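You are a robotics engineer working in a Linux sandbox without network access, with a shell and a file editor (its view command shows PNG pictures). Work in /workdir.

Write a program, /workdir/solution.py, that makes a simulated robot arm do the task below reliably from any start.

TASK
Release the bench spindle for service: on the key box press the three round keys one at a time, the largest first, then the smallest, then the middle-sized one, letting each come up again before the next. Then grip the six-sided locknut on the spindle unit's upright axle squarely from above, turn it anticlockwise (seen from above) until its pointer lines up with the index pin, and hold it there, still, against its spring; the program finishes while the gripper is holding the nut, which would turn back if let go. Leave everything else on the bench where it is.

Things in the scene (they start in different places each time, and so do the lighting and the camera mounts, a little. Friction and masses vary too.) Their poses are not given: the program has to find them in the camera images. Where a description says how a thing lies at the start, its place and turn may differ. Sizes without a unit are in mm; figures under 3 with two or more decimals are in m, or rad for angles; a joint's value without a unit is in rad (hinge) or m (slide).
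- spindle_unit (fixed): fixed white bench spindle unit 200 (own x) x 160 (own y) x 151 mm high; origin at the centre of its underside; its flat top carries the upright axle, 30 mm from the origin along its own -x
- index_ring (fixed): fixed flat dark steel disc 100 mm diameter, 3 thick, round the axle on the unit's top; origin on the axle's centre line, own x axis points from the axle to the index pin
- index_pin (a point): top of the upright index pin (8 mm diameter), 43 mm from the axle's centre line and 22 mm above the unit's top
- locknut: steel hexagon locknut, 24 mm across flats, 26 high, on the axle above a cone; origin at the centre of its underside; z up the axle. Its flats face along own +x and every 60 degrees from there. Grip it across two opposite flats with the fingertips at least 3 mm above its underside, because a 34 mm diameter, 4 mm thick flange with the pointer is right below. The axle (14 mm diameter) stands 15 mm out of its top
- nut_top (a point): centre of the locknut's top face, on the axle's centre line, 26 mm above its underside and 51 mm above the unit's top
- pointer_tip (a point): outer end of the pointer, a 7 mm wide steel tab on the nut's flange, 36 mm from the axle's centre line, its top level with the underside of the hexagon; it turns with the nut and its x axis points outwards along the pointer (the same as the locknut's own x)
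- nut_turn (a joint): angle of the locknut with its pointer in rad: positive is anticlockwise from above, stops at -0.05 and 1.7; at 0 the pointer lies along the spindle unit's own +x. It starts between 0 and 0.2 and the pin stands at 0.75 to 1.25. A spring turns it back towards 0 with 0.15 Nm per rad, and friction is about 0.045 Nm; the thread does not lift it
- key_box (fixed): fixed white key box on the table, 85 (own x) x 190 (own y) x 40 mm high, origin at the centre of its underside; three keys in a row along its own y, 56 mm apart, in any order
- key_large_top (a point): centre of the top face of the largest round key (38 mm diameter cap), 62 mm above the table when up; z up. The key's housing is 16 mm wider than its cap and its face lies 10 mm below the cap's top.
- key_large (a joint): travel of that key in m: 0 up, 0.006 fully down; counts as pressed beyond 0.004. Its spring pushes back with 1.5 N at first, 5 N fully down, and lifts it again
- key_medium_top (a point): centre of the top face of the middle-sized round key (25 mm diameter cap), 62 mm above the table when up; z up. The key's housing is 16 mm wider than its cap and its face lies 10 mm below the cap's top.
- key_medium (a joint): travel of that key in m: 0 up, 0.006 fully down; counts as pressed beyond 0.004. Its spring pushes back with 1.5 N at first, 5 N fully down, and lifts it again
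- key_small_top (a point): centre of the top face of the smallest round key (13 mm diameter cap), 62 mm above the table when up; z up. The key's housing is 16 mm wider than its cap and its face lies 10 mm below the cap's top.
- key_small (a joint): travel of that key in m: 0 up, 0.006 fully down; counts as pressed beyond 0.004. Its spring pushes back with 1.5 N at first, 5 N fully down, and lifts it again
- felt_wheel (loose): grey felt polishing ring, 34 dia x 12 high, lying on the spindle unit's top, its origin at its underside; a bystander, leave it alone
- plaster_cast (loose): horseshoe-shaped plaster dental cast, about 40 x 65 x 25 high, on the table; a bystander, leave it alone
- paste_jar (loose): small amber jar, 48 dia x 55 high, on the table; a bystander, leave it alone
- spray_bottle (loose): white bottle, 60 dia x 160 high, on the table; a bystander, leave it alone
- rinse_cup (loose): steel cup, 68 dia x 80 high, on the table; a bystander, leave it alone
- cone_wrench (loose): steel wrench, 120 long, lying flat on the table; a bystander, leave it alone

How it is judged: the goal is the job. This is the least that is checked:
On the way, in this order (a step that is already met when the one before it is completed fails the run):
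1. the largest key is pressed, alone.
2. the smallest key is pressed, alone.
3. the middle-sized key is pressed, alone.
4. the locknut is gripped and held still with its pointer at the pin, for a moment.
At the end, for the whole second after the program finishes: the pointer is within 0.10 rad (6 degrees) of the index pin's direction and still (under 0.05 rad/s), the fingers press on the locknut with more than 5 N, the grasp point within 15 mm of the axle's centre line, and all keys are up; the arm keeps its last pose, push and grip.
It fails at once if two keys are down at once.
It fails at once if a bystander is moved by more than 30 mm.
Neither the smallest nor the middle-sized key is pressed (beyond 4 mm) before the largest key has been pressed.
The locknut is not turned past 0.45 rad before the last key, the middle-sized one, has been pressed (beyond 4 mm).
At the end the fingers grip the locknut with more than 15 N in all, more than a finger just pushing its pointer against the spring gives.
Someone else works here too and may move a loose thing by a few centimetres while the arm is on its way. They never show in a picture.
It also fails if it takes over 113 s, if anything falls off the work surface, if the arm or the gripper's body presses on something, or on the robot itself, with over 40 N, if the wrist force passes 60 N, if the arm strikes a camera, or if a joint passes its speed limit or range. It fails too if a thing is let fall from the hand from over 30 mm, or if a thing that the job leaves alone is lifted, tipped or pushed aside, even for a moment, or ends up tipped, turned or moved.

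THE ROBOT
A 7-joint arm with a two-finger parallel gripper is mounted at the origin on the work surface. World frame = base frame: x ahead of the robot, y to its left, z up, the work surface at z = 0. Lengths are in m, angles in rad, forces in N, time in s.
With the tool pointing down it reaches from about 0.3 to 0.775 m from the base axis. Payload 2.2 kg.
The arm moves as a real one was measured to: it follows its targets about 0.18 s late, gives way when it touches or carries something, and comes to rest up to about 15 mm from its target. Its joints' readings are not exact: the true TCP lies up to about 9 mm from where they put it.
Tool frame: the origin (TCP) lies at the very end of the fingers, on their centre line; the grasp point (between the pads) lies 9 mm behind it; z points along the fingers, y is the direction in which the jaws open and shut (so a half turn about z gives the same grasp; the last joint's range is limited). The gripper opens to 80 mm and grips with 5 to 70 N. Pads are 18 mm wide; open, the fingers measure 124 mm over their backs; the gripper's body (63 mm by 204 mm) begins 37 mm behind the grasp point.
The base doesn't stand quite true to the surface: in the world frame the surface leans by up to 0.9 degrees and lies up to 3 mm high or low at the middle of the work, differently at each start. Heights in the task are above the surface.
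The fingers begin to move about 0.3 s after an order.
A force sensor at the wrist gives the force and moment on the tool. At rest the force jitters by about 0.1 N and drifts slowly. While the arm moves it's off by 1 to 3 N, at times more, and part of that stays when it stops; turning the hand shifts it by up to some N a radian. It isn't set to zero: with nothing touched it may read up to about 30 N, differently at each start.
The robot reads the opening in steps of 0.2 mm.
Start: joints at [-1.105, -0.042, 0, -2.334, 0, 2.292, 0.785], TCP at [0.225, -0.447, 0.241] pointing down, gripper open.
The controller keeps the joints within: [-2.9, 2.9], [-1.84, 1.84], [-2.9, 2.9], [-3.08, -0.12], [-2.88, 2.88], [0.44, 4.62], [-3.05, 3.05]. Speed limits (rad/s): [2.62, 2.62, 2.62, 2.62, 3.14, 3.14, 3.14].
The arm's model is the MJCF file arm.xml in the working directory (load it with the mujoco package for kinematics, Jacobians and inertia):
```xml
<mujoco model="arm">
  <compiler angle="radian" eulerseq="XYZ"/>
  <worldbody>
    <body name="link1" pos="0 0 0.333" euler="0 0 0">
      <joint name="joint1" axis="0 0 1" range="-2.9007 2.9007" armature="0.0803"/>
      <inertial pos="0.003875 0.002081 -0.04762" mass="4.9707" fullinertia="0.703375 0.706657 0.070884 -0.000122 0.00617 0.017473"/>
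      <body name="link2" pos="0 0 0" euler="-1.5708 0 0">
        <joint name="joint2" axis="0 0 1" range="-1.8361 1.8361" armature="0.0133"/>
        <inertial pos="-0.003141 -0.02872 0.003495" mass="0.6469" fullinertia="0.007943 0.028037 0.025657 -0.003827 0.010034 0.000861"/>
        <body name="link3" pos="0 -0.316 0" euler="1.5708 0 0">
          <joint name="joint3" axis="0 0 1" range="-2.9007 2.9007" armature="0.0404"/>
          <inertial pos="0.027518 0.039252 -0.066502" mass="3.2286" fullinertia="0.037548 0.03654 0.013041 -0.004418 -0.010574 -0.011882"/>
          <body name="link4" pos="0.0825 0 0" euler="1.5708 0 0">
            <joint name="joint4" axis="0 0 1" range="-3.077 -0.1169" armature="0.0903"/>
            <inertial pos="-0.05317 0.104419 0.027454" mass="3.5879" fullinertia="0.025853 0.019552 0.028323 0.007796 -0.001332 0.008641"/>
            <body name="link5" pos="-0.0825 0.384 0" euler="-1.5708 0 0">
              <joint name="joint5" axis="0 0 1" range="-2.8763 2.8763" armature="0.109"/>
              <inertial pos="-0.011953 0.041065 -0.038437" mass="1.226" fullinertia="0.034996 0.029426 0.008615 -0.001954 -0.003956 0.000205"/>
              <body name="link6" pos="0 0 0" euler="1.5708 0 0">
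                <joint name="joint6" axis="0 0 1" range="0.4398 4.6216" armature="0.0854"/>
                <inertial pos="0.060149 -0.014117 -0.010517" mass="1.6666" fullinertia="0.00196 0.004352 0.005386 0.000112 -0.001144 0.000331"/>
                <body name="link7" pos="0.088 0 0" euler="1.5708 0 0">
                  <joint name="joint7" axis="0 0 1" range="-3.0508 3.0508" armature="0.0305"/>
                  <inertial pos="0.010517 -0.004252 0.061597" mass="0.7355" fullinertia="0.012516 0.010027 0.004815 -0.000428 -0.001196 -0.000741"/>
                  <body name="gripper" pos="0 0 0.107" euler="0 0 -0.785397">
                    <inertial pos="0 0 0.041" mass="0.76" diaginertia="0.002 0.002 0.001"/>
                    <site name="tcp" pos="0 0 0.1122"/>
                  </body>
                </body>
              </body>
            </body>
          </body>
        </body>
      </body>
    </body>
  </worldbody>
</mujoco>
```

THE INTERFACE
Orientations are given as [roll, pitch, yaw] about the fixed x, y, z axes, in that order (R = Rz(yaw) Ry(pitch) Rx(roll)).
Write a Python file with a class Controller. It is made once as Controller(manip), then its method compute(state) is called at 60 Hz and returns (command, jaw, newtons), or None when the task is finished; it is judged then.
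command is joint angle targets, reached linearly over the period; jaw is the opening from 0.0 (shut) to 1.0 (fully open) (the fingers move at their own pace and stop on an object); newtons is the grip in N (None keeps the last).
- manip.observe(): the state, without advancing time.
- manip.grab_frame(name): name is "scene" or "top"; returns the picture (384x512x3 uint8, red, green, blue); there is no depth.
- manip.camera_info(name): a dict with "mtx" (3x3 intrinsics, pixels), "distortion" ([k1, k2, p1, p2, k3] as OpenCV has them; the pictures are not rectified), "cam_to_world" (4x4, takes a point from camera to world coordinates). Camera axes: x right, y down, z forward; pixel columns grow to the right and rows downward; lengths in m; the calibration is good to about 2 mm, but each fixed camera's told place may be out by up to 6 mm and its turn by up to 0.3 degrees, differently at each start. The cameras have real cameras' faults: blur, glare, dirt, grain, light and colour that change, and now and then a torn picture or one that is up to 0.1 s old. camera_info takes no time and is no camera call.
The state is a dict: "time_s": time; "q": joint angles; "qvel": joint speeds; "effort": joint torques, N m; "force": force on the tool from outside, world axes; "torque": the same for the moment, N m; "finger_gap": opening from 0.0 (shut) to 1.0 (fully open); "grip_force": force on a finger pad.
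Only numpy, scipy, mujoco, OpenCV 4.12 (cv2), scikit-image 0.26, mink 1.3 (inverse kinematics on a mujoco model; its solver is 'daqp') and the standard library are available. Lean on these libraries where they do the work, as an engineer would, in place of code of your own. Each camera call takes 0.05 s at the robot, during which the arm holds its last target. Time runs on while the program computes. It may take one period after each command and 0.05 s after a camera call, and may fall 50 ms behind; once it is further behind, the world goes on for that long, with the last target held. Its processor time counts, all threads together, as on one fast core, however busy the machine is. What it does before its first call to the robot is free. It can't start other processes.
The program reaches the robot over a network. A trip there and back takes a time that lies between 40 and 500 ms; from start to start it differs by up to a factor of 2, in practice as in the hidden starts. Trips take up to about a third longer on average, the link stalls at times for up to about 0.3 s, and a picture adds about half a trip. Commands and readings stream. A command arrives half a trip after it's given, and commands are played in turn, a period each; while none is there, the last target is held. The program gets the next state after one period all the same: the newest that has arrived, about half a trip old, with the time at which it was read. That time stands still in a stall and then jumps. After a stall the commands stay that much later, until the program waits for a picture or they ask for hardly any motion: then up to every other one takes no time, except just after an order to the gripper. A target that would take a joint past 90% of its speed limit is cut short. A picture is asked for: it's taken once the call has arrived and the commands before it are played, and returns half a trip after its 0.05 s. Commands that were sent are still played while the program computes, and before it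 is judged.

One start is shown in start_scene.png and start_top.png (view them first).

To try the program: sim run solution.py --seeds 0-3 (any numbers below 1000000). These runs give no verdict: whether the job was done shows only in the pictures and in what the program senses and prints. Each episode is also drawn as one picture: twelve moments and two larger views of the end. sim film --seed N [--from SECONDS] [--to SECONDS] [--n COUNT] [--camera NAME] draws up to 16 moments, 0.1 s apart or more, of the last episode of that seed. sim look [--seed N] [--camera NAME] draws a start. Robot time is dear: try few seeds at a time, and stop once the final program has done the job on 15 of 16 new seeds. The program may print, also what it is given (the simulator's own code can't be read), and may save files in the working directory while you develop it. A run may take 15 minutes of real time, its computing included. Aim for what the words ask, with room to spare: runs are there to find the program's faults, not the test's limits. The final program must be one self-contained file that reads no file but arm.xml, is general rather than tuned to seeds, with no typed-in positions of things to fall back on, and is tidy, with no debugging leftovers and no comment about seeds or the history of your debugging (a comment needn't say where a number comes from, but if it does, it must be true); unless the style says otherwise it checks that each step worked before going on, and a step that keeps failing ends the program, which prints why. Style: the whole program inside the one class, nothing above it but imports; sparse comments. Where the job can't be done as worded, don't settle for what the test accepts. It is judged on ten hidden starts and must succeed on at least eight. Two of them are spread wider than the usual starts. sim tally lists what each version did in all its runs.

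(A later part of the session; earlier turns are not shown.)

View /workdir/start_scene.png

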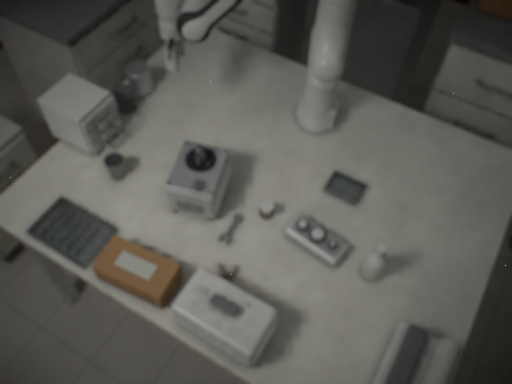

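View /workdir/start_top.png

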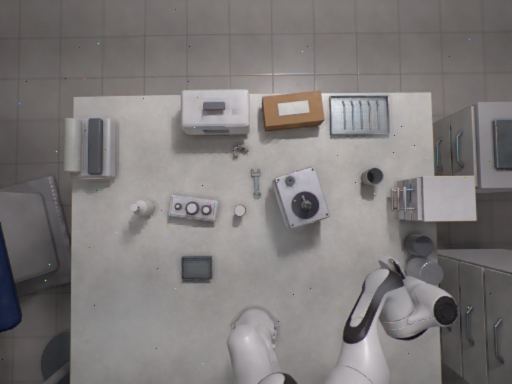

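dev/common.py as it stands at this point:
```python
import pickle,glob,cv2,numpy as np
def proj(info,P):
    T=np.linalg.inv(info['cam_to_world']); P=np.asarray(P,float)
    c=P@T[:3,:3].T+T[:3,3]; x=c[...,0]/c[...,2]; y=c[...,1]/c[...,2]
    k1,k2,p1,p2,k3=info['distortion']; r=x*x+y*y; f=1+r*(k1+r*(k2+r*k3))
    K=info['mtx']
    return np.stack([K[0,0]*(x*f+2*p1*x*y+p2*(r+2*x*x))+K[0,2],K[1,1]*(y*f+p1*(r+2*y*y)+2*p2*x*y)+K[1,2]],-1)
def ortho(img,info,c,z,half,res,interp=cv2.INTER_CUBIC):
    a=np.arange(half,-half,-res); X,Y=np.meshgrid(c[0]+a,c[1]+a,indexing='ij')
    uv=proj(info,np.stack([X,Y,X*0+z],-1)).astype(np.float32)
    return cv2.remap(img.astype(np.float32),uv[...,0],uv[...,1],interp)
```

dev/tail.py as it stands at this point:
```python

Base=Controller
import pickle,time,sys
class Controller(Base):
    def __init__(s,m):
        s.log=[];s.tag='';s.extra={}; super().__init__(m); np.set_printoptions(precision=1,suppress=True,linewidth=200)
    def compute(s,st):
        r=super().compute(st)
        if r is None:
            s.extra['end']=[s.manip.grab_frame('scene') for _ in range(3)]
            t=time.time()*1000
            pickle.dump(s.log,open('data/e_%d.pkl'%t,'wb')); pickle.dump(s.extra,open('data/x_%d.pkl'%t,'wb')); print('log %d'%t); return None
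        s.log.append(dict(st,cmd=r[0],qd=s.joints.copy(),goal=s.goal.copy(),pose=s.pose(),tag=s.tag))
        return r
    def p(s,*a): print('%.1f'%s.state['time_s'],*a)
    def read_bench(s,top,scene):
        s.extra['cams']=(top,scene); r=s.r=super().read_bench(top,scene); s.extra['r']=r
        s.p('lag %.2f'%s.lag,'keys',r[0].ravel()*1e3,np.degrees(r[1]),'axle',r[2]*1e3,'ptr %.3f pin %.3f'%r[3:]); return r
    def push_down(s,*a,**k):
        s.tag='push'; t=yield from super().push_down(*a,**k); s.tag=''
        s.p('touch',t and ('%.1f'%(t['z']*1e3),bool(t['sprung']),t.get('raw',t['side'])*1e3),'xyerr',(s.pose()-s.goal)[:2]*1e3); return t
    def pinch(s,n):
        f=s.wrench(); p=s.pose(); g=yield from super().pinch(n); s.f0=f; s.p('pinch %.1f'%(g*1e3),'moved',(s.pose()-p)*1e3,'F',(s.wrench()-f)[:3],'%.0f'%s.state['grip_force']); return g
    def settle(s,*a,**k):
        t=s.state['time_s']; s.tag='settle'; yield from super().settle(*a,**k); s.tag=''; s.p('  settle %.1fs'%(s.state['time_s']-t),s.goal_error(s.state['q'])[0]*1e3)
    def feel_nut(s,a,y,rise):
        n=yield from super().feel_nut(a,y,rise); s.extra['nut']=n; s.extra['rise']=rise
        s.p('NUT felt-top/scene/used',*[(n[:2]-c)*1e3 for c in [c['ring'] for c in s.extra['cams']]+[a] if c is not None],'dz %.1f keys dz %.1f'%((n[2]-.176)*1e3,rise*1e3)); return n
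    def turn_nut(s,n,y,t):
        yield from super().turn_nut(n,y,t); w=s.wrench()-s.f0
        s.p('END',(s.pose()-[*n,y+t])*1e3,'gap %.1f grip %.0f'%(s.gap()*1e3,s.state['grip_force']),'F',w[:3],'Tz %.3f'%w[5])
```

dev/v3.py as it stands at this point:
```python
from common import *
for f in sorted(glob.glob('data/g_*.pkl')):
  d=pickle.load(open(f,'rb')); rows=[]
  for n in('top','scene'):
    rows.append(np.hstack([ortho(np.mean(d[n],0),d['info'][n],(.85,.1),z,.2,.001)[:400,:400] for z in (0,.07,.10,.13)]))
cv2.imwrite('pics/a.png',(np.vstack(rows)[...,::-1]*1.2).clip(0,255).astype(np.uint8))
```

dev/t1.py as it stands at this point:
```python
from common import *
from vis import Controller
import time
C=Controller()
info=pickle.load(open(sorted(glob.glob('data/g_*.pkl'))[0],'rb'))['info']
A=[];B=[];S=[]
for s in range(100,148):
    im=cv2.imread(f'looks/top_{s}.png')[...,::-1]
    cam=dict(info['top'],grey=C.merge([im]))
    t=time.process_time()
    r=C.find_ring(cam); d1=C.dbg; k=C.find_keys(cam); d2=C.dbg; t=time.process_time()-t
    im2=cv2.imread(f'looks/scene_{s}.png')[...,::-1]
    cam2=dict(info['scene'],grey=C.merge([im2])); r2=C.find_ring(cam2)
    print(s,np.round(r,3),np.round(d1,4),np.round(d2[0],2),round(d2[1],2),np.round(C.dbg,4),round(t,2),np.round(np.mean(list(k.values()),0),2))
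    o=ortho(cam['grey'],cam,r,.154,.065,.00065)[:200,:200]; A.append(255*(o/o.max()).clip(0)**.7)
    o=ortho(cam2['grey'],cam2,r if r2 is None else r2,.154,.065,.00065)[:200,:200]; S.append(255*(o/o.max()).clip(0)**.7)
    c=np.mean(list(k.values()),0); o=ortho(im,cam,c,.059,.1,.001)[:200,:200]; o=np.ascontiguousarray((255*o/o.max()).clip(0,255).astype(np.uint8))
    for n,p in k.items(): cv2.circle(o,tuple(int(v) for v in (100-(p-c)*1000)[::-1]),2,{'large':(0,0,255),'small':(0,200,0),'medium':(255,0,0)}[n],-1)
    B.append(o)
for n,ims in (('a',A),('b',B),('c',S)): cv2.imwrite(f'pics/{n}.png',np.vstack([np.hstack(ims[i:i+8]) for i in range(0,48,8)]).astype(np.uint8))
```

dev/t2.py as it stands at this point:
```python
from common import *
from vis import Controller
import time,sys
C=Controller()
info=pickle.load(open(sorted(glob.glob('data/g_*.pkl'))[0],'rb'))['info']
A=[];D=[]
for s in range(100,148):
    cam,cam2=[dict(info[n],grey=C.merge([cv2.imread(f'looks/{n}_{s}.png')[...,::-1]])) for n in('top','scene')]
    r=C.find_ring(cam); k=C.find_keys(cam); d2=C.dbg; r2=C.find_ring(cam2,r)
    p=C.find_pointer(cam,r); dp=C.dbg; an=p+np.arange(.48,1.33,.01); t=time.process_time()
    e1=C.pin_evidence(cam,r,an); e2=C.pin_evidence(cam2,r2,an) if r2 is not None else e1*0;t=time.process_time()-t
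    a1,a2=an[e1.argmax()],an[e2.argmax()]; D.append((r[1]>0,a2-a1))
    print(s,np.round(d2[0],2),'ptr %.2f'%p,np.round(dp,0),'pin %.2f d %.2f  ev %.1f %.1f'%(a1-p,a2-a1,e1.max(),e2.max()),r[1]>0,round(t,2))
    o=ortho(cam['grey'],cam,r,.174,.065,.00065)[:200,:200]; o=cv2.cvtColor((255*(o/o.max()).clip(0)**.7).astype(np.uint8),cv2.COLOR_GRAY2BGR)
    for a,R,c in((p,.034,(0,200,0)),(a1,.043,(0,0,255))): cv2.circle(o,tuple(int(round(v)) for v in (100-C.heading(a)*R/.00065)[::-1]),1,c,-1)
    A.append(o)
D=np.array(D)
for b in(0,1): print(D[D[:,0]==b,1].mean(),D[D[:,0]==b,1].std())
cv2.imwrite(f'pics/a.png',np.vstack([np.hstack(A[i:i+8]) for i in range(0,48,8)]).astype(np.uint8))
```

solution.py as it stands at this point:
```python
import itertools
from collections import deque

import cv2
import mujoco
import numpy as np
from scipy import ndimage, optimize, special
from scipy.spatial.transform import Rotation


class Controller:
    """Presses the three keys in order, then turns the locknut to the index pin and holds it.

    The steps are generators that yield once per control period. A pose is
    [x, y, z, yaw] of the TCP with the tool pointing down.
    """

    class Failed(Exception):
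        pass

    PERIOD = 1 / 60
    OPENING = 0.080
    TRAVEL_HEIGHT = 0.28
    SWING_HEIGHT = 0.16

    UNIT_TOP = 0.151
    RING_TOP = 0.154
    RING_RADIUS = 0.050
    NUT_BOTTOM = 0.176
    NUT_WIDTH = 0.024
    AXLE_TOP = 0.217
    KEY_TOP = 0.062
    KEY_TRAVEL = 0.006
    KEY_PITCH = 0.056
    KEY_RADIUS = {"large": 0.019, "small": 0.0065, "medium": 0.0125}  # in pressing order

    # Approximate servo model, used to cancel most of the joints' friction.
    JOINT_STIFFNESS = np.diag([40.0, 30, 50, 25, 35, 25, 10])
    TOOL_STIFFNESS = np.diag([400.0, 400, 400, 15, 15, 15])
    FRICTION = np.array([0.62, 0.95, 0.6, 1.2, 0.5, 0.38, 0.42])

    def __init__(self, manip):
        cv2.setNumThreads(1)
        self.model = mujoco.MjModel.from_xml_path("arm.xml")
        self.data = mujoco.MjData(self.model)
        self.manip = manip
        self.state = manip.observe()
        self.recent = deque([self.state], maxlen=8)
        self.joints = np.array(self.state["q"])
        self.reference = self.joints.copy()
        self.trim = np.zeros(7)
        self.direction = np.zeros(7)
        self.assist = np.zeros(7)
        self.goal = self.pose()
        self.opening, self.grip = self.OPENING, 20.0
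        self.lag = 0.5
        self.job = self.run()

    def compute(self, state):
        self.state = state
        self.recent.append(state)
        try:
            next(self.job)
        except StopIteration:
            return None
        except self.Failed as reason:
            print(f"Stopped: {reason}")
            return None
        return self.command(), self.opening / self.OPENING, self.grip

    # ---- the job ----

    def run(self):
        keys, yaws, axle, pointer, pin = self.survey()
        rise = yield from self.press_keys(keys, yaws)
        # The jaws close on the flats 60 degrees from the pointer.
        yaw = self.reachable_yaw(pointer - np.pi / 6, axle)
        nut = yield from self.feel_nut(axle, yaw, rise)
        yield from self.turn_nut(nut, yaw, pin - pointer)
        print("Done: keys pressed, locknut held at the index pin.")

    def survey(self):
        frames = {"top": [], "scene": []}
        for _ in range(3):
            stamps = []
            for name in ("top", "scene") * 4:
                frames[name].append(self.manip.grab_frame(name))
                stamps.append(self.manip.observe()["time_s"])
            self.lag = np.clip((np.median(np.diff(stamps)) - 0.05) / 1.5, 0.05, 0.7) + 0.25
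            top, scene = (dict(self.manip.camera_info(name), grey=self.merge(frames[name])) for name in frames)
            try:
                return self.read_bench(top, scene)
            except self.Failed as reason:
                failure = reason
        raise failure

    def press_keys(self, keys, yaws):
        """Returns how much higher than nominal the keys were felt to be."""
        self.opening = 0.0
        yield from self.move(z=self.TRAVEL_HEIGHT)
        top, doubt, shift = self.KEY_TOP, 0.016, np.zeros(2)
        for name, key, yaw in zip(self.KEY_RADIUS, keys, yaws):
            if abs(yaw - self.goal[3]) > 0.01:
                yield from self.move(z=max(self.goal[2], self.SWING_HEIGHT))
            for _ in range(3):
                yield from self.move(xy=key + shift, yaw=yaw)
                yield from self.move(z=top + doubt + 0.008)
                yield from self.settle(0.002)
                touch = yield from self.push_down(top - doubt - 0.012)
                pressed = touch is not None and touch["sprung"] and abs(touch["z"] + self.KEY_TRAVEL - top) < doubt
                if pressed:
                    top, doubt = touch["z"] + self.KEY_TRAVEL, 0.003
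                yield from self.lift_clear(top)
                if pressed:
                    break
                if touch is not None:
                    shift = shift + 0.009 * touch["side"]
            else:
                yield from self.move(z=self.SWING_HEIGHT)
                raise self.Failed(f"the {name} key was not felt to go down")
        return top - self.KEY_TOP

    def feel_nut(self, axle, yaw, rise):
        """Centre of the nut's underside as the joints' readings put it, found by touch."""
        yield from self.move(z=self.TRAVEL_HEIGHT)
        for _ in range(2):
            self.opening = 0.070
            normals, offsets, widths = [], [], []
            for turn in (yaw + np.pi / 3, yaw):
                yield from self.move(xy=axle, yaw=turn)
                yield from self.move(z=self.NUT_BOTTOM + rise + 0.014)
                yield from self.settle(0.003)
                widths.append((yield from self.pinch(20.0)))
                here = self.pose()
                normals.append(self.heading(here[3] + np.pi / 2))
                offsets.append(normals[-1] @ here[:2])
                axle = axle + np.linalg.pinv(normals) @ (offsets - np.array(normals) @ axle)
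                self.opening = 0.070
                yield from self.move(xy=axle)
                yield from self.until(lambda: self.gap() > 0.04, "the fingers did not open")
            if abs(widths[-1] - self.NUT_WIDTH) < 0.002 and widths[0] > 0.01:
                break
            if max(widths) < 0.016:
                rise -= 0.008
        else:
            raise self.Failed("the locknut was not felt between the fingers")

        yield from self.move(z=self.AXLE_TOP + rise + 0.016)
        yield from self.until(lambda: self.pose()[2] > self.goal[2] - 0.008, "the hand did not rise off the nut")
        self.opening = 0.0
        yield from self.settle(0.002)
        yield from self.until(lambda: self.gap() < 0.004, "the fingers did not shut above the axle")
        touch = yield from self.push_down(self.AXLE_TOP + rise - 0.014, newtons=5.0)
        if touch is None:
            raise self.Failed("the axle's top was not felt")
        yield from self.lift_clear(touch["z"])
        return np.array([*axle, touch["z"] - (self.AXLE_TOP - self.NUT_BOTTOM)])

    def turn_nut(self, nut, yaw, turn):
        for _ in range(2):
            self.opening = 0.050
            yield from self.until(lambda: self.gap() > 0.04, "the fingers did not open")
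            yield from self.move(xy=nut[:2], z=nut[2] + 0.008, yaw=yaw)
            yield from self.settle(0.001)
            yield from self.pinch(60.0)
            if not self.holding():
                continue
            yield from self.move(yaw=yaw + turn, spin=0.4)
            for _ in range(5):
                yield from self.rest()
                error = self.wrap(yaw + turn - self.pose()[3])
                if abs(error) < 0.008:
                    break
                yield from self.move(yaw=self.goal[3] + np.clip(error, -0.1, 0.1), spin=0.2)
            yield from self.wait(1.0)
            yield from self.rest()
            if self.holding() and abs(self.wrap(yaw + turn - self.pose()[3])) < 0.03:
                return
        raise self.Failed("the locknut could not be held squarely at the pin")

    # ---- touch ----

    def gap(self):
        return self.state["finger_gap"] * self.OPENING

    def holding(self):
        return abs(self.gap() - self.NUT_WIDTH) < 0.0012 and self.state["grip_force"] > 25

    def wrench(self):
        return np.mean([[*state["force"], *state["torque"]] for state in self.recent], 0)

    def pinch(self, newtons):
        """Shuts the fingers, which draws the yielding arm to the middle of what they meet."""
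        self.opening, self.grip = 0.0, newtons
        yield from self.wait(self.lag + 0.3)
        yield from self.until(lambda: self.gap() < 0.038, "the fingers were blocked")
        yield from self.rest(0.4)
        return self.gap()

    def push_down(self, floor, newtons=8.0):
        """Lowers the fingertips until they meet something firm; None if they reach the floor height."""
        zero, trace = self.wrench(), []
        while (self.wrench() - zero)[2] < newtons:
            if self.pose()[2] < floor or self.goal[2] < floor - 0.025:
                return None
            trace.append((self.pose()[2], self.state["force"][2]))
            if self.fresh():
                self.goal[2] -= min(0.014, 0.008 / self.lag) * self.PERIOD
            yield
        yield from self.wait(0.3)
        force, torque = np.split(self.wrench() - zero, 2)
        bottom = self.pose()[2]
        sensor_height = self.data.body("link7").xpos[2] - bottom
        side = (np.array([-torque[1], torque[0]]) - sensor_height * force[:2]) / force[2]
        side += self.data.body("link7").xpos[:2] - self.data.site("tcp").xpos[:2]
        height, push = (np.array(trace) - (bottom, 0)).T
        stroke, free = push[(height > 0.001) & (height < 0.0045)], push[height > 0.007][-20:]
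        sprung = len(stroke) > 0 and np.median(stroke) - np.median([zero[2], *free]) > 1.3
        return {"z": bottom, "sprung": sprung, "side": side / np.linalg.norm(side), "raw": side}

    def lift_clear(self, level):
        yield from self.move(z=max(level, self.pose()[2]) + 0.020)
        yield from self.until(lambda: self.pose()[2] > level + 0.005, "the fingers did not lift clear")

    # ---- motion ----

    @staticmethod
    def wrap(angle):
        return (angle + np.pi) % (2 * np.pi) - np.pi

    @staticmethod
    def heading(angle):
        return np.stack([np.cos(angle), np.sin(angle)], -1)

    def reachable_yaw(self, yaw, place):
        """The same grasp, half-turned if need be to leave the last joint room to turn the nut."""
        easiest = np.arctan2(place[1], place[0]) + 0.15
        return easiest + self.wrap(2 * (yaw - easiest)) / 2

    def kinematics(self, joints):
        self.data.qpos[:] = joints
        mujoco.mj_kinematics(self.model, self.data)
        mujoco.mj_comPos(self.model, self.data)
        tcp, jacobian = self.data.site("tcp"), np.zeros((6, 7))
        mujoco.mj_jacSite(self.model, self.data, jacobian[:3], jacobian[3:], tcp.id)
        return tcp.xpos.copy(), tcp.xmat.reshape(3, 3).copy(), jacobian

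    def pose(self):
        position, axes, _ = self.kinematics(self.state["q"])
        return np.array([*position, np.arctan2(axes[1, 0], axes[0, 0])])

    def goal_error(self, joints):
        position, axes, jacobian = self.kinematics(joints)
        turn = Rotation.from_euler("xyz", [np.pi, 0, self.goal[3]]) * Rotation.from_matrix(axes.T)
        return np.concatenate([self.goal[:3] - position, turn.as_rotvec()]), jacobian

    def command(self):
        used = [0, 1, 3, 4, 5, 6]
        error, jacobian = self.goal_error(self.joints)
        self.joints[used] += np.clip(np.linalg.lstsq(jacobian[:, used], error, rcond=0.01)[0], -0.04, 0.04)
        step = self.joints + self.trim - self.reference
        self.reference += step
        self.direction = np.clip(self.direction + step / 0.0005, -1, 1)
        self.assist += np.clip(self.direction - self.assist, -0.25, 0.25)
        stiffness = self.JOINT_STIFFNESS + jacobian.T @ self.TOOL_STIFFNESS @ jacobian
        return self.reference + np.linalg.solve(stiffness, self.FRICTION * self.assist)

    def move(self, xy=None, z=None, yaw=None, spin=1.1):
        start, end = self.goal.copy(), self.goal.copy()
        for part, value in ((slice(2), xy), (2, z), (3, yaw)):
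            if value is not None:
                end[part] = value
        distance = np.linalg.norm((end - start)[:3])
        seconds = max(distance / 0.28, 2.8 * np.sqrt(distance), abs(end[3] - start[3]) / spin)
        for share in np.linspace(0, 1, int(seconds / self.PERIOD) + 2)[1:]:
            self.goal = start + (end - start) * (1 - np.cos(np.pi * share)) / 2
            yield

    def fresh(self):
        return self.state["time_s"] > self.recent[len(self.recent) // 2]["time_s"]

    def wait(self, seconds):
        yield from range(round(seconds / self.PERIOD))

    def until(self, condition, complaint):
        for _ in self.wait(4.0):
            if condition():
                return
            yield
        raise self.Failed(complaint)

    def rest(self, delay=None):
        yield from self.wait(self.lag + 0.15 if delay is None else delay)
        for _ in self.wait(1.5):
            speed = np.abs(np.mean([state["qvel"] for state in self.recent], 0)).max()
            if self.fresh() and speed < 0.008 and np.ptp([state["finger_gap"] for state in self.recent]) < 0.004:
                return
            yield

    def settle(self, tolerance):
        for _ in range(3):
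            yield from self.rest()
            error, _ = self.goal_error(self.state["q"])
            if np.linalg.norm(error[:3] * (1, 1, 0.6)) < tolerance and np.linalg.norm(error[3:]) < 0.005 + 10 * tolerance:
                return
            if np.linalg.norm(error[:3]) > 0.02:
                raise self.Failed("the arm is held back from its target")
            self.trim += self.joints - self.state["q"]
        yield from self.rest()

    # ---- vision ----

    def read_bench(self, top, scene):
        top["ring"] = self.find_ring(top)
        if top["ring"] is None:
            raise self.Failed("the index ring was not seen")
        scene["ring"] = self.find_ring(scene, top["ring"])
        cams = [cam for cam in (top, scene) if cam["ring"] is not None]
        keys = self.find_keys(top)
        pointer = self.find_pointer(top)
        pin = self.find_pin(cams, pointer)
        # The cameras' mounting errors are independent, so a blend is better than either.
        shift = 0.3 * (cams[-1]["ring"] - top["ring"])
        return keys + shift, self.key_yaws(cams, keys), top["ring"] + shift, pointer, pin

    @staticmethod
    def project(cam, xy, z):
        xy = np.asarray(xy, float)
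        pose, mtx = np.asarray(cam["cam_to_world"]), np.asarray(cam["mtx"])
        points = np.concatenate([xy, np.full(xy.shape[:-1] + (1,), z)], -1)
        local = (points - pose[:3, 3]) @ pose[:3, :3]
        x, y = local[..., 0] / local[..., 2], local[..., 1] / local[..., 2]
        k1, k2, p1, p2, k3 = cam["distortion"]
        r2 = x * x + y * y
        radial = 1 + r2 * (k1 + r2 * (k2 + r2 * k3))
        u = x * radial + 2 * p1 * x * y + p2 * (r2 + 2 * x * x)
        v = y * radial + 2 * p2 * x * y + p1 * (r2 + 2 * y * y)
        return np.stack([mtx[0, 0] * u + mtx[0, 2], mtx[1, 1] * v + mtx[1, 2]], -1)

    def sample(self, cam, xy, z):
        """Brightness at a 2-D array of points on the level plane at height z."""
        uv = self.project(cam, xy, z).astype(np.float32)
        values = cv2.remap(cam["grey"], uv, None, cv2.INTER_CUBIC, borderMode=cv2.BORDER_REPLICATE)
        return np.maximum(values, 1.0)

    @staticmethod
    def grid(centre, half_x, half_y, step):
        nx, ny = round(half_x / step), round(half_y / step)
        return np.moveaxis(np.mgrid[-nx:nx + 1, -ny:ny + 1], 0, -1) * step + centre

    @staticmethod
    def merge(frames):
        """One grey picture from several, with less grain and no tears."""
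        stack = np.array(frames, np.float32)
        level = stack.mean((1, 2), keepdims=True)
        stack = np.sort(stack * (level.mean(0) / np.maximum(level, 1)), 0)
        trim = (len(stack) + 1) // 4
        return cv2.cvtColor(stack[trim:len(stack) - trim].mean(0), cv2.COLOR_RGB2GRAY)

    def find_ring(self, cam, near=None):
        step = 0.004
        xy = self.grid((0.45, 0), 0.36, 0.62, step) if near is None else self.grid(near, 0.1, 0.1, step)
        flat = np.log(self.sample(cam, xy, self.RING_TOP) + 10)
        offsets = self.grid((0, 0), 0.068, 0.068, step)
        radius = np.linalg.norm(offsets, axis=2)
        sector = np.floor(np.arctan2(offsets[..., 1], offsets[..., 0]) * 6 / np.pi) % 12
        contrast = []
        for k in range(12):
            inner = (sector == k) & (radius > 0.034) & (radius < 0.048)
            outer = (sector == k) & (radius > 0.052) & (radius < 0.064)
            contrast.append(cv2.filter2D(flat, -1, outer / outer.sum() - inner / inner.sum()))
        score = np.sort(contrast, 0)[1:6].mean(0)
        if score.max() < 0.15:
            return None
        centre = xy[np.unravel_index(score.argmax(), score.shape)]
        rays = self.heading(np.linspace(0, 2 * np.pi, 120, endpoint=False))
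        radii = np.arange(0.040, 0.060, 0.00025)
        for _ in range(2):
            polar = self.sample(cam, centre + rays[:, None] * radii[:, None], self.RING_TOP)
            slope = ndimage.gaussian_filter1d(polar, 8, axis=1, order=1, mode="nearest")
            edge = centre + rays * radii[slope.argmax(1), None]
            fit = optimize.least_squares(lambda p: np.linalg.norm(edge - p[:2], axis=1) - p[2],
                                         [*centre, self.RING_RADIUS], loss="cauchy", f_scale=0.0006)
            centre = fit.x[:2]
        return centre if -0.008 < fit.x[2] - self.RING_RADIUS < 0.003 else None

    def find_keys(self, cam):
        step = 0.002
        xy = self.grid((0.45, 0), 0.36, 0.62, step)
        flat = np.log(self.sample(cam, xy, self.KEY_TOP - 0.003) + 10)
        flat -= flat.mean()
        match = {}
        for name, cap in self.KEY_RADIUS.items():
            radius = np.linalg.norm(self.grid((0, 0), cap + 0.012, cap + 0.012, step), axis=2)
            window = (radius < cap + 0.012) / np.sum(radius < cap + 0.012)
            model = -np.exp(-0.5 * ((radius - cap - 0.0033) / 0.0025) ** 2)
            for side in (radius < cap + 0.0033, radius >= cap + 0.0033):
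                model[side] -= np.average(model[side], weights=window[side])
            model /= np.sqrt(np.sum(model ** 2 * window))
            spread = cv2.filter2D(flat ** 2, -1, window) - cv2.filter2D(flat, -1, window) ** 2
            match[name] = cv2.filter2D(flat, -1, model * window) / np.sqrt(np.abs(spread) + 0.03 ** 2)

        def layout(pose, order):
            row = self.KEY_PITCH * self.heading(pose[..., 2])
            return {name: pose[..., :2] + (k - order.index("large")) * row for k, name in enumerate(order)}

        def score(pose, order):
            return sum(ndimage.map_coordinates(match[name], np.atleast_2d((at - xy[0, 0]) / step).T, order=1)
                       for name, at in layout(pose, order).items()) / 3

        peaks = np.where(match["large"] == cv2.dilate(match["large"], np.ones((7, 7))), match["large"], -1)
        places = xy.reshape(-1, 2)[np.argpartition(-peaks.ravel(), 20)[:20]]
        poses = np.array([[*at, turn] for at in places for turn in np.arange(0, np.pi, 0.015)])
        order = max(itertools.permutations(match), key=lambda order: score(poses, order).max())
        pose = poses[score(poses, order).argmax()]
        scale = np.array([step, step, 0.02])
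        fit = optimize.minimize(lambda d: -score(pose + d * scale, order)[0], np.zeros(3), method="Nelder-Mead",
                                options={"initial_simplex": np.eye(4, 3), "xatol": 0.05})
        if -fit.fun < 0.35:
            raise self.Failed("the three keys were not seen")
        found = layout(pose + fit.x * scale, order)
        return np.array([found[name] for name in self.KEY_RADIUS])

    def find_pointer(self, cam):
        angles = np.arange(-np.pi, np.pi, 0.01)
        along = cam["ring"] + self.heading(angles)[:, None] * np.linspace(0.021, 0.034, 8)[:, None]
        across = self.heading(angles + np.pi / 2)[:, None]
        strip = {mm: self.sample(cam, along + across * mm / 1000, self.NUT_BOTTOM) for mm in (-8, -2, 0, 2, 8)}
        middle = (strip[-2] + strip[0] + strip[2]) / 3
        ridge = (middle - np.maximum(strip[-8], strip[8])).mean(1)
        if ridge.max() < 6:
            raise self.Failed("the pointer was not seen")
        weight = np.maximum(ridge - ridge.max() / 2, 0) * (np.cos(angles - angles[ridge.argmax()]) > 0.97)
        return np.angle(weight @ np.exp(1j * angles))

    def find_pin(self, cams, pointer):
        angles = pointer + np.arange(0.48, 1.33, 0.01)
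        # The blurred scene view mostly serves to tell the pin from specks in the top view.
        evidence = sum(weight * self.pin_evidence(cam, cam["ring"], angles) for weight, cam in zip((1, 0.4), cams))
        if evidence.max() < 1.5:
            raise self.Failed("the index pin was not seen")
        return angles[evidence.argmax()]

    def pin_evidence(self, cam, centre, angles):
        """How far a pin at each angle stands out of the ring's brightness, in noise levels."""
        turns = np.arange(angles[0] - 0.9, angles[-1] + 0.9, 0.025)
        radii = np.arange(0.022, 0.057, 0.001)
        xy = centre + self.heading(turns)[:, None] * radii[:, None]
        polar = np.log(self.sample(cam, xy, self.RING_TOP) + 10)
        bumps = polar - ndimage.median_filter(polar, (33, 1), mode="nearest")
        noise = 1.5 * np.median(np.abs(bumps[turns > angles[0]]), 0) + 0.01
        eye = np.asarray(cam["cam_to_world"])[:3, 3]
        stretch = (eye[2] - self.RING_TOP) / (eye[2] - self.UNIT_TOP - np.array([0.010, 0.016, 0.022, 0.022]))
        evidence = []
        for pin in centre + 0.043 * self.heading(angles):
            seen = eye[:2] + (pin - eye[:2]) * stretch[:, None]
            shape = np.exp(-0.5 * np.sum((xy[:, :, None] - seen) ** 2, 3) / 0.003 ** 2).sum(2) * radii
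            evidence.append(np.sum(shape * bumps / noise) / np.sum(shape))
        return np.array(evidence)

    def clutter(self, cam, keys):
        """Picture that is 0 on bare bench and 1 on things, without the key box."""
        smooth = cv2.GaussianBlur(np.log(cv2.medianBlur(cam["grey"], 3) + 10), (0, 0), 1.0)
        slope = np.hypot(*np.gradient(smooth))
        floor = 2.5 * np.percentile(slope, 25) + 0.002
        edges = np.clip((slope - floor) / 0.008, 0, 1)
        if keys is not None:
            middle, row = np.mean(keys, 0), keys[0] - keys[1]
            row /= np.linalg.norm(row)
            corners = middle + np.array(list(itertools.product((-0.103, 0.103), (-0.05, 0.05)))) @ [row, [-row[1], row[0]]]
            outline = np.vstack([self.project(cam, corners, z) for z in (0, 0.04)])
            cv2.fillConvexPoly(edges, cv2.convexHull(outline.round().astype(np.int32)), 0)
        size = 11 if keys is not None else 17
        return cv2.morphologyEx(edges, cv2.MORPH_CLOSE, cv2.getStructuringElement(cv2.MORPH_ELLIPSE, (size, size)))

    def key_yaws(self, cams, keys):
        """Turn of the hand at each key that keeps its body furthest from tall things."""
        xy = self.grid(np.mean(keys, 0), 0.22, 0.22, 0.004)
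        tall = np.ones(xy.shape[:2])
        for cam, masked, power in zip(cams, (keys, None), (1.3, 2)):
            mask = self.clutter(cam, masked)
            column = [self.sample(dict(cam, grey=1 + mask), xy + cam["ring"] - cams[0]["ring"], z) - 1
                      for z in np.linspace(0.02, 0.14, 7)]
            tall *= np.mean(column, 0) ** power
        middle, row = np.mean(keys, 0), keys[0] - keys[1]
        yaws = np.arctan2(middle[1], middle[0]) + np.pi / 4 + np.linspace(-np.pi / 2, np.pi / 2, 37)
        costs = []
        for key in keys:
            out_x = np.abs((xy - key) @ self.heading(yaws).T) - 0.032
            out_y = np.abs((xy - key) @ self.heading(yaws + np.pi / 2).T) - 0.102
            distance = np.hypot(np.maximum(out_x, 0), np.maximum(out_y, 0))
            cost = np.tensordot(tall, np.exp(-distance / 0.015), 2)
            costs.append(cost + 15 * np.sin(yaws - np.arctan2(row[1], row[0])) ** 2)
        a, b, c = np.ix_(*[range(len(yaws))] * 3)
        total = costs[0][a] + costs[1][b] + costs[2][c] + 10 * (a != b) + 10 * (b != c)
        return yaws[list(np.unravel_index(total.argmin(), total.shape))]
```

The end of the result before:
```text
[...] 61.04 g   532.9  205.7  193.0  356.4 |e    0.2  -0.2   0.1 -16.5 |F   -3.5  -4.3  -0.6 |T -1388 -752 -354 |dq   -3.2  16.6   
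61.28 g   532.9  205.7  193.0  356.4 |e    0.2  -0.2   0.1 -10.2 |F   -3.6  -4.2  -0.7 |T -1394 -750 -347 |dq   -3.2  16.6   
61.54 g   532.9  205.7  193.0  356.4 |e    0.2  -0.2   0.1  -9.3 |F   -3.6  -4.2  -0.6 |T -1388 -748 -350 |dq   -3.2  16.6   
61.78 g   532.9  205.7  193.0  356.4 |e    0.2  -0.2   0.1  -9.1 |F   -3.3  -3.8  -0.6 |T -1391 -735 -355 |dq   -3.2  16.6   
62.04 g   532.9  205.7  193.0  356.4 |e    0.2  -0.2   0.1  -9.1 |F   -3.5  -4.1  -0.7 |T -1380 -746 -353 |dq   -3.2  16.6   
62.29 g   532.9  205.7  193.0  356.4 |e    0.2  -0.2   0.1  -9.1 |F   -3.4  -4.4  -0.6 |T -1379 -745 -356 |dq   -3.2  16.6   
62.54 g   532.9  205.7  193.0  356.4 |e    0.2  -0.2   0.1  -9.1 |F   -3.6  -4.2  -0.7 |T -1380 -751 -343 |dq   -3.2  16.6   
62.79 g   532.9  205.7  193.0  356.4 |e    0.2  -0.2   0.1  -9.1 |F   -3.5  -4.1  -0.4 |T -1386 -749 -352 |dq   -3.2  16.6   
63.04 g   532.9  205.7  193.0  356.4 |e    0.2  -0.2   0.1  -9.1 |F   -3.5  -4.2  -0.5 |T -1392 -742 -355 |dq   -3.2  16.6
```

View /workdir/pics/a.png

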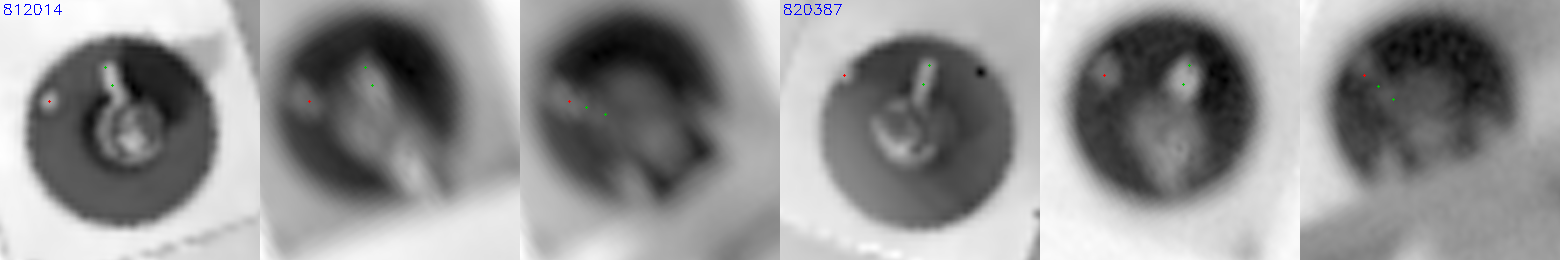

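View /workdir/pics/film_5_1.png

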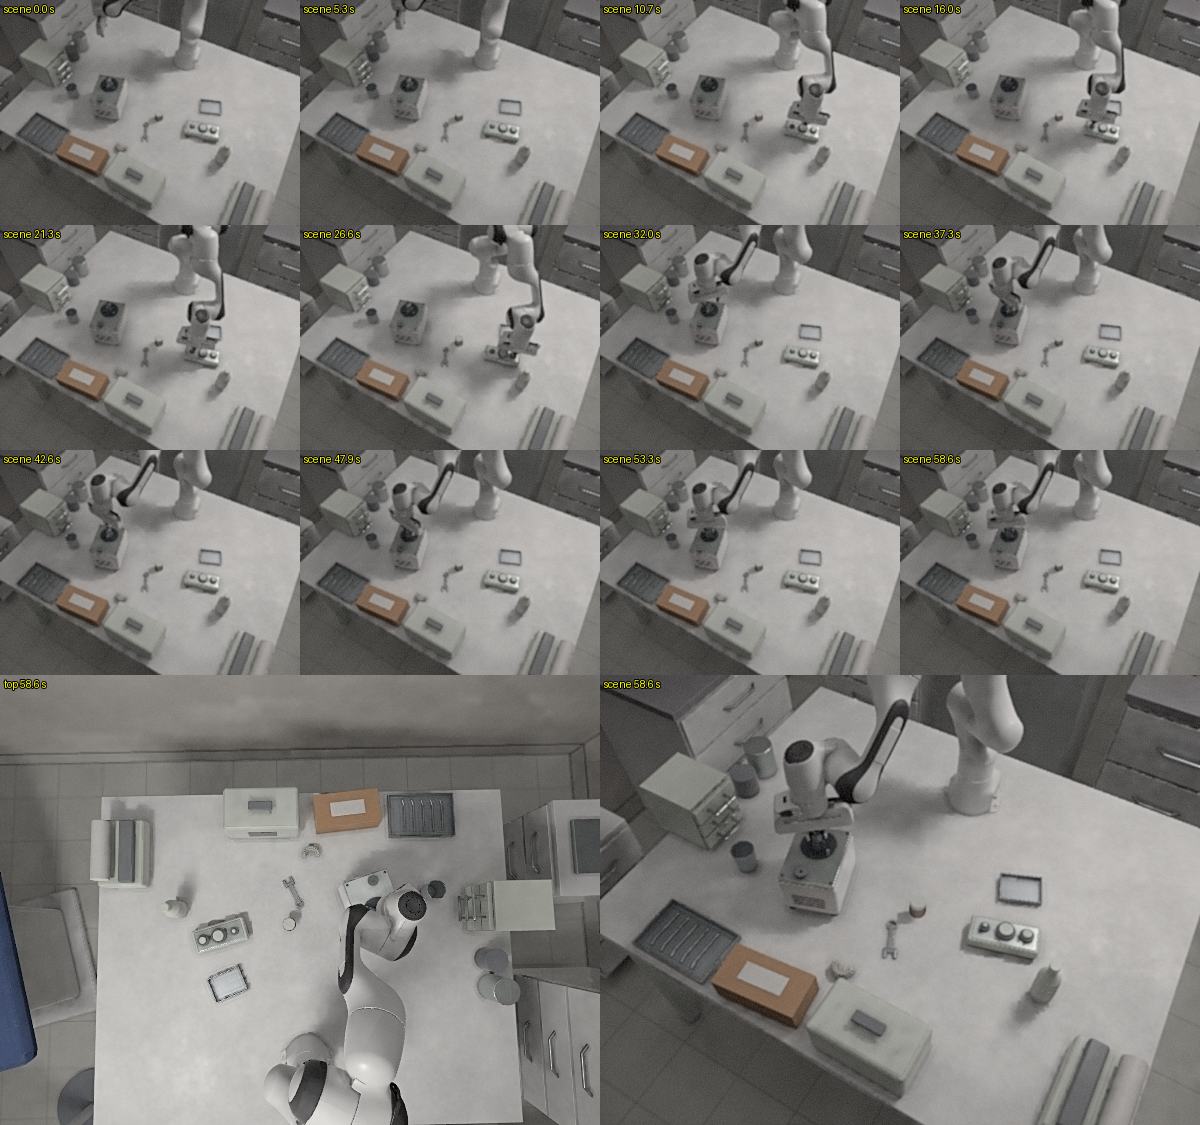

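```bash
cd /workdir; python3 - <<'E'
s=open('solution.py').read()
def rep(a,b):
    global s
    assert s.count(a)==1,a
    s=s.replace(a,b)
def between(a,b,new):
    global s
    i=s.index(a); j=s.index(b,i); s=s[:i]+new+s[j:]
between("                touch = yield from self.push_down(top","    def feel_nut",'''                bottom, sprung = yield from self.push_down(top - self.KEY_TRAVEL - doubt)
                if sprung and abs(bottom + self.KEY_TRAVEL - top) < doubt:
                    top, doubt = bottom + self.KEY_TRAVEL, 0.003
                    yield from self.lift_clear(top)
                    break
                if bottom is None or bottom < top - self.KEY_TRAVEL:
                    shift = (yield from self.feel_cap(top, self.KEY_RADIUS[name])) - key
                yield from self.lift_clear(top)
            else:
                yield from self.move(z=self.SWING_HEIGHT)
                raise self.Failed(f"the {name} key was not felt to go down")
        return top - self.KEY_TOP

    def feel_cap(self, top, radius):
        """After missing a key: spirals outwards below its top until the fingers meet its side."""
        centre = self.goal[:2].copy()
        yield from self.move(z=top - 0.004)
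        yield from self.rest()
        zero = self.wrench()
        for share in np.linspace(0, 1, 400) ** 0.6:
            self.goal[:2] = centre + 0.016 * share * self.heading(6 * np.pi * share)
            yield
            push = (self.wrench() - zero)[:2]
            if np.linalg.norm(push) > 3.0:
                return self.pose()[:2] - (radius + 0.007) * push / np.linalg.norm(push)
        return centre

''')
between('        """Lowers the fingertips','    def lift_clear','''        """Lowers the fingertips onto something firm.

        Returns the height reached (None if nothing was met above floor) and
        whether the last millimetres went against a spring.
        """
        zero, trace = self.wrench()[2], []
        while self.wrench()[2] - zero < newtons:
            if self.pose()[2] < floor or self.goal[2] < floor - 0.03:
                return None, False
            trace.append((self.pose()[2], self.state["force"][2]))
            if self.fresh():
                self.goal[2] -= min(0.014, 0.008 / self.lag) * self.PERIOD
            yield
        yield from self.wait(0.3)
        bottom = self.pose()[2]
        height, push = (np.array(trace) - (bottom, 0)).T
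        stroke, free = push[(height > 0.001) & (height < 0.0045)], push[height > 0.007][-20:]
        return bottom, len(stroke) > 0 and np.median(stroke) - np.median([zero, *free]) > 1.3

''')
rep('''np.mean([[*state["force"], *state["torque"]] for state''','''np.mean([state["force"] for state''')
s=s.replace("wrench(","force(")
s=s.replace("self.opening = 0.070","self.opening = self.OPENING")
rep("rise + 0.014)","rise + 0.017)"); rep("rise + 0.016)","rise + 0.018)")
between("            if abs(widths[-1]","        else:\n            raise self.Failed(\"the locknut was not",'''            # A pinch that lands high, on the axle, centres the hand just as well.
            if all(0.012 < width < 0.029 for width in widths):
                break
''')
between("        touch = yield from self.push_down(self.AXLE","    def turn_nut",'''        axle_top, _ = yield from self.push_down(self.AXLE_TOP + rise - 0.016, newtons=5.0)
        if axle_top is None:
            raise self.Failed("the axle's top was not felt")
        yield from self.lift_clear(axle_top)
        return np.array([*axle, axle_top - (self.AXLE_TOP - self.NUT_BOTTOM)])

''')
between("    def settle(","    # ---- vision",'''    def settle(self, tolerance):
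        """Trims the joint targets until the arm rests on the goal."""
        for allowed in (tolerance, tolerance, 1.5 * tolerance, 2 * tolerance, 0.006):
            yield from self.rest()
            error, _ = self.goal_error(self.state["q"])
            distance = np.linalg.norm(error[:3] * (1, 1, 0.6))
            if distance < allowed and np.linalg.norm(error[3:]) < 0.005 + 10 * allowed:
                return
            if distance < 0.015:
                self.trim += self.joints - self.state["q"]
        raise self.Failed("the arm does not reach its target")

''')
open('solution.py','w').write(s)
t=open('dev/tail.py').read()
t=t.replace("t and ('%.1f'%(t['z']*1e3),bool(t['sprung']),t.get('raw',t['side'])*1e3)","t[0] and '%.1f'%(t[0]*1e3),t[1]")
t+='''    def wrench(s): return np.mean([[*x["force"], *x["torque"]] for x in s.recent], 0)
    def feel_cap(s,*a):
        g=s.goal.copy(); s.tag='feel'; c=yield from super().feel_cap(*a); s.tag=''; s.p('FEEL from',g*1e3,'at',s.pose()*1e3,'->',c*1e3); return c
    def pin_evidence(s,cam,c,an):
        e=super().pin_evidence(cam,c,an); print('pin %.3f ev %.1f'%(an[e.argmax()],e.max()),end='; '); return e
'''
open('dev/tail.py','w').write(t)
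E
cat solution.py dev/tail.py - > dev/inject.py <<'E'
    def press_keys(s,k,y):
        k=k.copy(); k[1]+=[-.014,0] if k[1][1]<0 else [-.014,0]
        return (yield from super().press_keys(k,y))
    def feel_nut(s,*a): raise s.Failed('test over')
E
sed -i 's/\[-.014,0\] if k\[1\]\[1\]<0 else \[-.014,0\]/[-.016,0]/' dev/inject.py
sim run dev/inject.py --seeds 0-1
cat > dev/t5.py <<'E'
from common import *
src=open('solution.py').read().replace("        if -fit.fun < 0.35","        self.dbg=sorted(score(poses,o).max() for o in itertools.permutations(match))[::-1][:2]\n        if -fit.fun < 0.35")
info=pickle.load(open(sorted(glob.glob('data/g_*.pkl'))[1],'rb'))['info']
base=None
for name,s2 in dict(cur=src,w=src.replace('0.0033','0.004'),w2=src.replace('0.0033','0.004').replace('/ 0.0025','/ 0.0032'),w3=src.replace('0.0033','0.0047').replace('/ 0.0025','/ 0.003').replace('cap + 0.012','cap + 0.014'),n=src.replace('0.0033','0.0025')).items():
    g={};exec(s2,g);C=object.__new__(g['Controller']);o=[];K=[]
    for s in range(100,220):
        cam=dict(info['top'],grey=C.merge([cv2.imread(f'looks/top_{s}.png')[...,::-1]]))
        try:K.append(C.find_keys(cam))
        except Exception: K.append(np.zeros((3,2)))
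        o.append((C.dbg[0],C.dbg[0]-C.dbg[1]))
    o=np.array(o);K=np.array(K); base=K if base is None else base
    print(name,np.percentile(o,[0,2,10,50],axis=0).T.round(2).tolist(),100+np.argsort(o[:,1])[:4],100+np.where(np.abs(K-base).max((1,2))>.005)[0])
E
python3 dev/t5.py
```

```text
seed 0: ran (42.75 s, 0.39 s of it while the program computed)
  peaks (forces smoothed over 0.04 s; joint_speed as a share of its limit): {'wrist_N': 15.71, 'joint_speed': 0.47}
  printed:
    pin 0.870 ev 3.2; pin 0.880 ev 3.4; 0.0 lag 0.62 keys [ 481.1 -102.7  479.1 -158.6  477.1 -214.6] [81.9 81.9 16.9] axle [529.1 207.3] ptr -0.280 pin 0.870
    12.0   settle 2.8s [ 0.8  0.3 -0.   0.6 -2.  -1.5]
    15.3 touch 62.1 True xyerr [-3.2  0.4]
    18.7   settle 1.6s [-0.4 -0.5 -0.7  0.1  0.2 -2.7]
    20.9 touch None False xyerr [-0.1  0.7]
    23.7 FEEL from [ 463.1 -158.6   50.8 1429.8] at [ 464.5 -160.3   65.  1431.5] -> [ 475.2 -152.1]
    25.9   settle 0.8s [-0.6 -1.4 -0.  -0.4  0.4 -9.8]
    29.2 touch 61.5 True xyerr [0.6 1.6]
    35.6   settle 2.9s [ 0.6  0.  -0.4 -0.3 -1.6  0.3]
    38.5 touch 61.5 True xyerr [-3.1  1.2]
    Stopped: test over
    log 1799216969834
seed 1: ran (39.77 s, 0.44 s of it while the program computed)
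  peaks (forces smoothed over 0.04 s; joint_speed as a share of its limit): {'wrist_N': 13.75, 'joint_speed': 0.5}
  printed:
    pin 1.211 ev 9.1; pin 1.281 ev 8.0; 0.0 lag 0.54 keys [422.4 308.6 437.3 254.6 407.4 362.5] [16.5 16.5 16.5] axle [ 490.2 -228.2] ptr 0.381 pin 1.221
    10.6   settle 1.8s [-1.2  0.4 -2.5 -2.4  6.8 -0.1]
    13.8 touch 61.6 True xyerr [-0.9 -1.7]
    18.0   settle 2.4s [-0.  -0.1 -0.5  0.2 -1.1 -2.4]
    20.0 touch None False xyerr [-1.9 -1.1]
    25.0 FEEL from [421.3 254.6  50.3 287.8] at [428.5 252.5  65.1 286.4] -> [434.3 264.7]
    27.0   settle 0.8s [ 1.4  1.2 -0.5  2.5 -4.8  6.4]
    29.9 touch 61.0 True xyerr [-1.6 -1.3]
    33.4   settle 1.5s [-1.   1.3 -0.9  0.1 -0.1  2.8]
    36.0 touch 61.7 True xyerr [ 0.8 -1.4]
    Stopped: test over
    log 1799216967541
seed 0 drawn, picture: /workdir/pics/film_7_0.png
seed 1 drawn, picture: /workdir/pics/film_7_1.png
2 run
cur [[0.42, 0.46, 0.53, 0.65], [0.02, 0.05, 0.11, 0.19]] [153 124 111 154] []
w [[0.43, 0.52, 0.57, 0.69], [0.02, 0.07, 0.14, 0.2]] [153 102 154 111] [153]
w2 [[0.46, 0.54, 0.59, 0.71], [0.02, 0.07, 0.14, 0.21]] [153 102 154 111] [153]
w3 [[0.48, 0.52, 0.58, 0.7], [0.01, 0.08, 0.14, 0.21]] [153 154 111 102] [153]
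n [[0.39, 0.42, 0.5, 0.62], [0.03, 0.06, 0.1, 0.18]] [124 180 111 102] []
```

```bash
cd /workdir; cat > dev/t6.py <<'E'
from common import *
src=open('solution.py').read()
info=pickle.load(open(sorted(glob.glob('data/g_*.pkl'))[1],'rb'))['info']
g={};exec(src,g);C=object.__new__(g['Controller']);B=[]
for s in (153,124,111,154,102):
    im=cv2.imread(f'looks/top_{s}.png');cam=dict(info['top'],grey=C.merge([im[...,::-1]]));k=C.find_keys(cam)
    c=k.mean(0); o=ortho(im,cam,c,.059,.15,.001)[:300,:300]; o=np.ascontiguousarray((255*o/o.max()).clip(0,255).astype(np.uint8))
    for p,col in zip(k,[(0,0,255),(0,200,0),(255,0,0)]): cv2.circle(o,tuple(int(v) for v in (150-(p-c)*1000)[::-1]),2,col,-1)
    B.append(o)
cv2.imwrite('pics/a.png',np.hstack(B))
for h in ('0.010, 0.016, 0.022, 0.022','0.015, 0.022, 0.022, 0.022','0.022'):
    g={};exec(src.replace('0.010, 0.016, 0.022, 0.022',h),g);C=object.__new__(g['Controller']);D=[]
    for s in range(100,148):
        cam,cam2=[dict(info[n],grey=C.merge([cv2.imread(f'looks/{n}_{s}.png')[...,::-1]])) for n in('top','scene')]
        r=cam['ring']=C.find_ring(cam); r2=C.find_ring(cam2,r)
        if r2 is None: continue
        an=C.find_pointer(cam)+np.arange(.48,1.33,.01);e1=C.pin_evidence(cam,r,an); e2=C.pin_evidence(cam2,r2,an)
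        D.append((r[1]>0,an[e2.argmax()]-an[e1.argmax()],e1.max(),(e1+.4*e2).max(),an[(e1+.4*e2).argmax()]-an[e1.argmax()]))
    D=np.array(D);print(h,len(D),[(D[D[:,0]==b,1].mean().round(3),D[D[:,0]==b,1].std().round(3)) for b in(0,1)],np.sort(D[:,2])[:3],np.sort(D[:,3])[:3],np.abs(D[:,4]).max())
E
python3 dev/t6.py
```

View /workdir/pics/a.png

```text
0.010, 0.016, 0.022, 0.022 48 [(np.float64(0.073), np.float64(0.045)), (np.float64(0.053), np.float64(0.052))] [1.20175513 1.71334382 1.86472523] [2.60231084 3.15557468 3.37047609] 0.040000000000000036
0.015, 0.022, 0.022, 0.022 48 [(np.float64(0.056), np.float64(0.043)), (np.float64(0.039), np.float64(0.049))] [1.66437596 1.74719715 1.78820584] [2.8434204  3.05789434 3.65085149] 0.050000000000000044
0.022 48 [(np.float64(0.044), np.float64(0.043)), (np.float64(0.031), np.float64(0.048))] [1.59120527 1.61885723 1.89083478] [2.54534769 3.26008677 3.78467099] 0.050000000000000044
```

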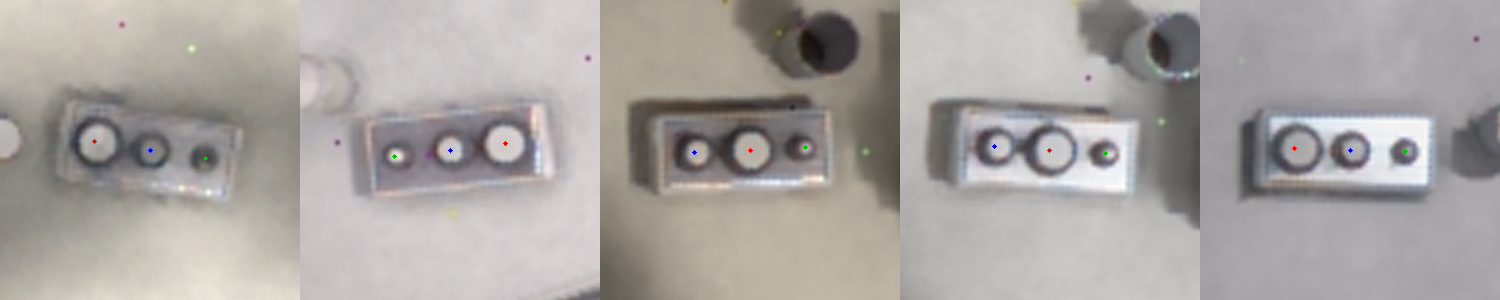

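```bash
cd /workdir; cp solution.py dev/old.py; python3 - <<'E'
s=open('solution.py').read()
def rep(a,b):
    global s
    assert s.count(a)==1,a
    s=s.replace(a,b)
def between(a,b,new):
    global s
    i=s.index(a); j=s.index(b,i); s=s[:i]+new+s[j:]
between("        flat -= flat.mean()","        def layout",'''        slope = np.array(np.gradient(cv2.GaussianBlur(flat, (0, 0), 0.7)))
        slope /= np.hypot(*slope) + 0.015
        offsets = self.grid((0, 0), 0.034, 0.034, step)
        radius = np.linalg.norm(offsets, axis=2) + 1e-9
        match = {}
        for name, cap in self.KEY_RADIUS.items():
            # Going outwards it darkens at the cap's rim and brightens at the housing's.
            inner, outer = (np.exp(-0.5 * ((radius - rim) / 0.0013) ** 2) for rim in (cap - 0.0005, cap + 0.008))
            rims = (0.6 * outer / outer.sum() - 0.4 * inner / inner.sum()) / radius
            match[name] = sum(cv2.filter2D(slope[k], -1, rims * offsets[..., k]) for k in range(2))

''')
between("        stretch = (eye","    def clutter",'''        stretch = (eye[2] - self.RING_TOP) / (eye[2] - self.PIN_TOP)
        evidence = []
        for pin in centre + self.PIN_CIRCLE * self.heading(angles):
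            seen = eye[:2] + (pin - eye[:2]) * stretch
            shape = np.exp(-0.5 * np.sum((xy - seen) ** 2, 2) / 0.0032 ** 2) * radii
            evidence.append(np.sum(shape * bumps / noise) / np.sum(shape))
        return np.array(evidence)

''')
rep("    UNIT_TOP = 0.151\n",""); rep("    NUT_BOTTOM =","    PIN_TOP = 0.173\n    PIN_CIRCLE = 0.043\n    NUT_BOTTOM =")
rep('''                return self.pose()[:2] - (radius + 0.007) * push / np.linalg.norm(push)
''','''                # Friction skews the push in the spiral's sense.
                towards = self.heading(np.arctan2(-push[1], -push[0]) - 0.6)
                return self.pose()[:2] + (radius + 0.006) * towards
''')
rep('''felt to be."""
        self.opening = 0.0''','''felt to be."""
        self.opening = 0.004''')
rep('''            corners = middle + np.array(list(itertools.product((-0.103, 0.103), (-0.05, 0.05)))) @ [row, [-row[1], row[0]]]
''','''            axes = np.array([row, [-row[1], row[0]]])
            corners = middle + np.array(list(itertools.product((-0.103, 0.103), (-0.05, 0.05)))) @ axes
''')
open('solution.py','w').write(s)
t=open('dev/t5.py').read()
i=t.index("dict(cur");j=t.index(".items()")
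t=t[:i]+"dict(old=open('dev/old.py').read().replace('        if -fit.fun <','        self.dbg=(1,0)\\n        if -fit.fun <'),cur=src,b=src.replace('cap + 0.008','cap + 0.007'))"+t[j:]
open('dev/t5.py','w').write(t)
E
python3 dev/t5.py
```

```text
old [[1.0, 1.0, 1.0, 1.0], [1.0, 1.0, 1.0, 1.0]] [100 101 102 103] []
cur [[0.54, 0.63, 0.72, 0.82], [0.0, 0.12, 0.17, 0.24]] [153 102 215 111] []
b [[0.54, 0.59, 0.68, 0.79], [0.01, 0.13, 0.15, 0.23]] [153 102 215 124] []
```

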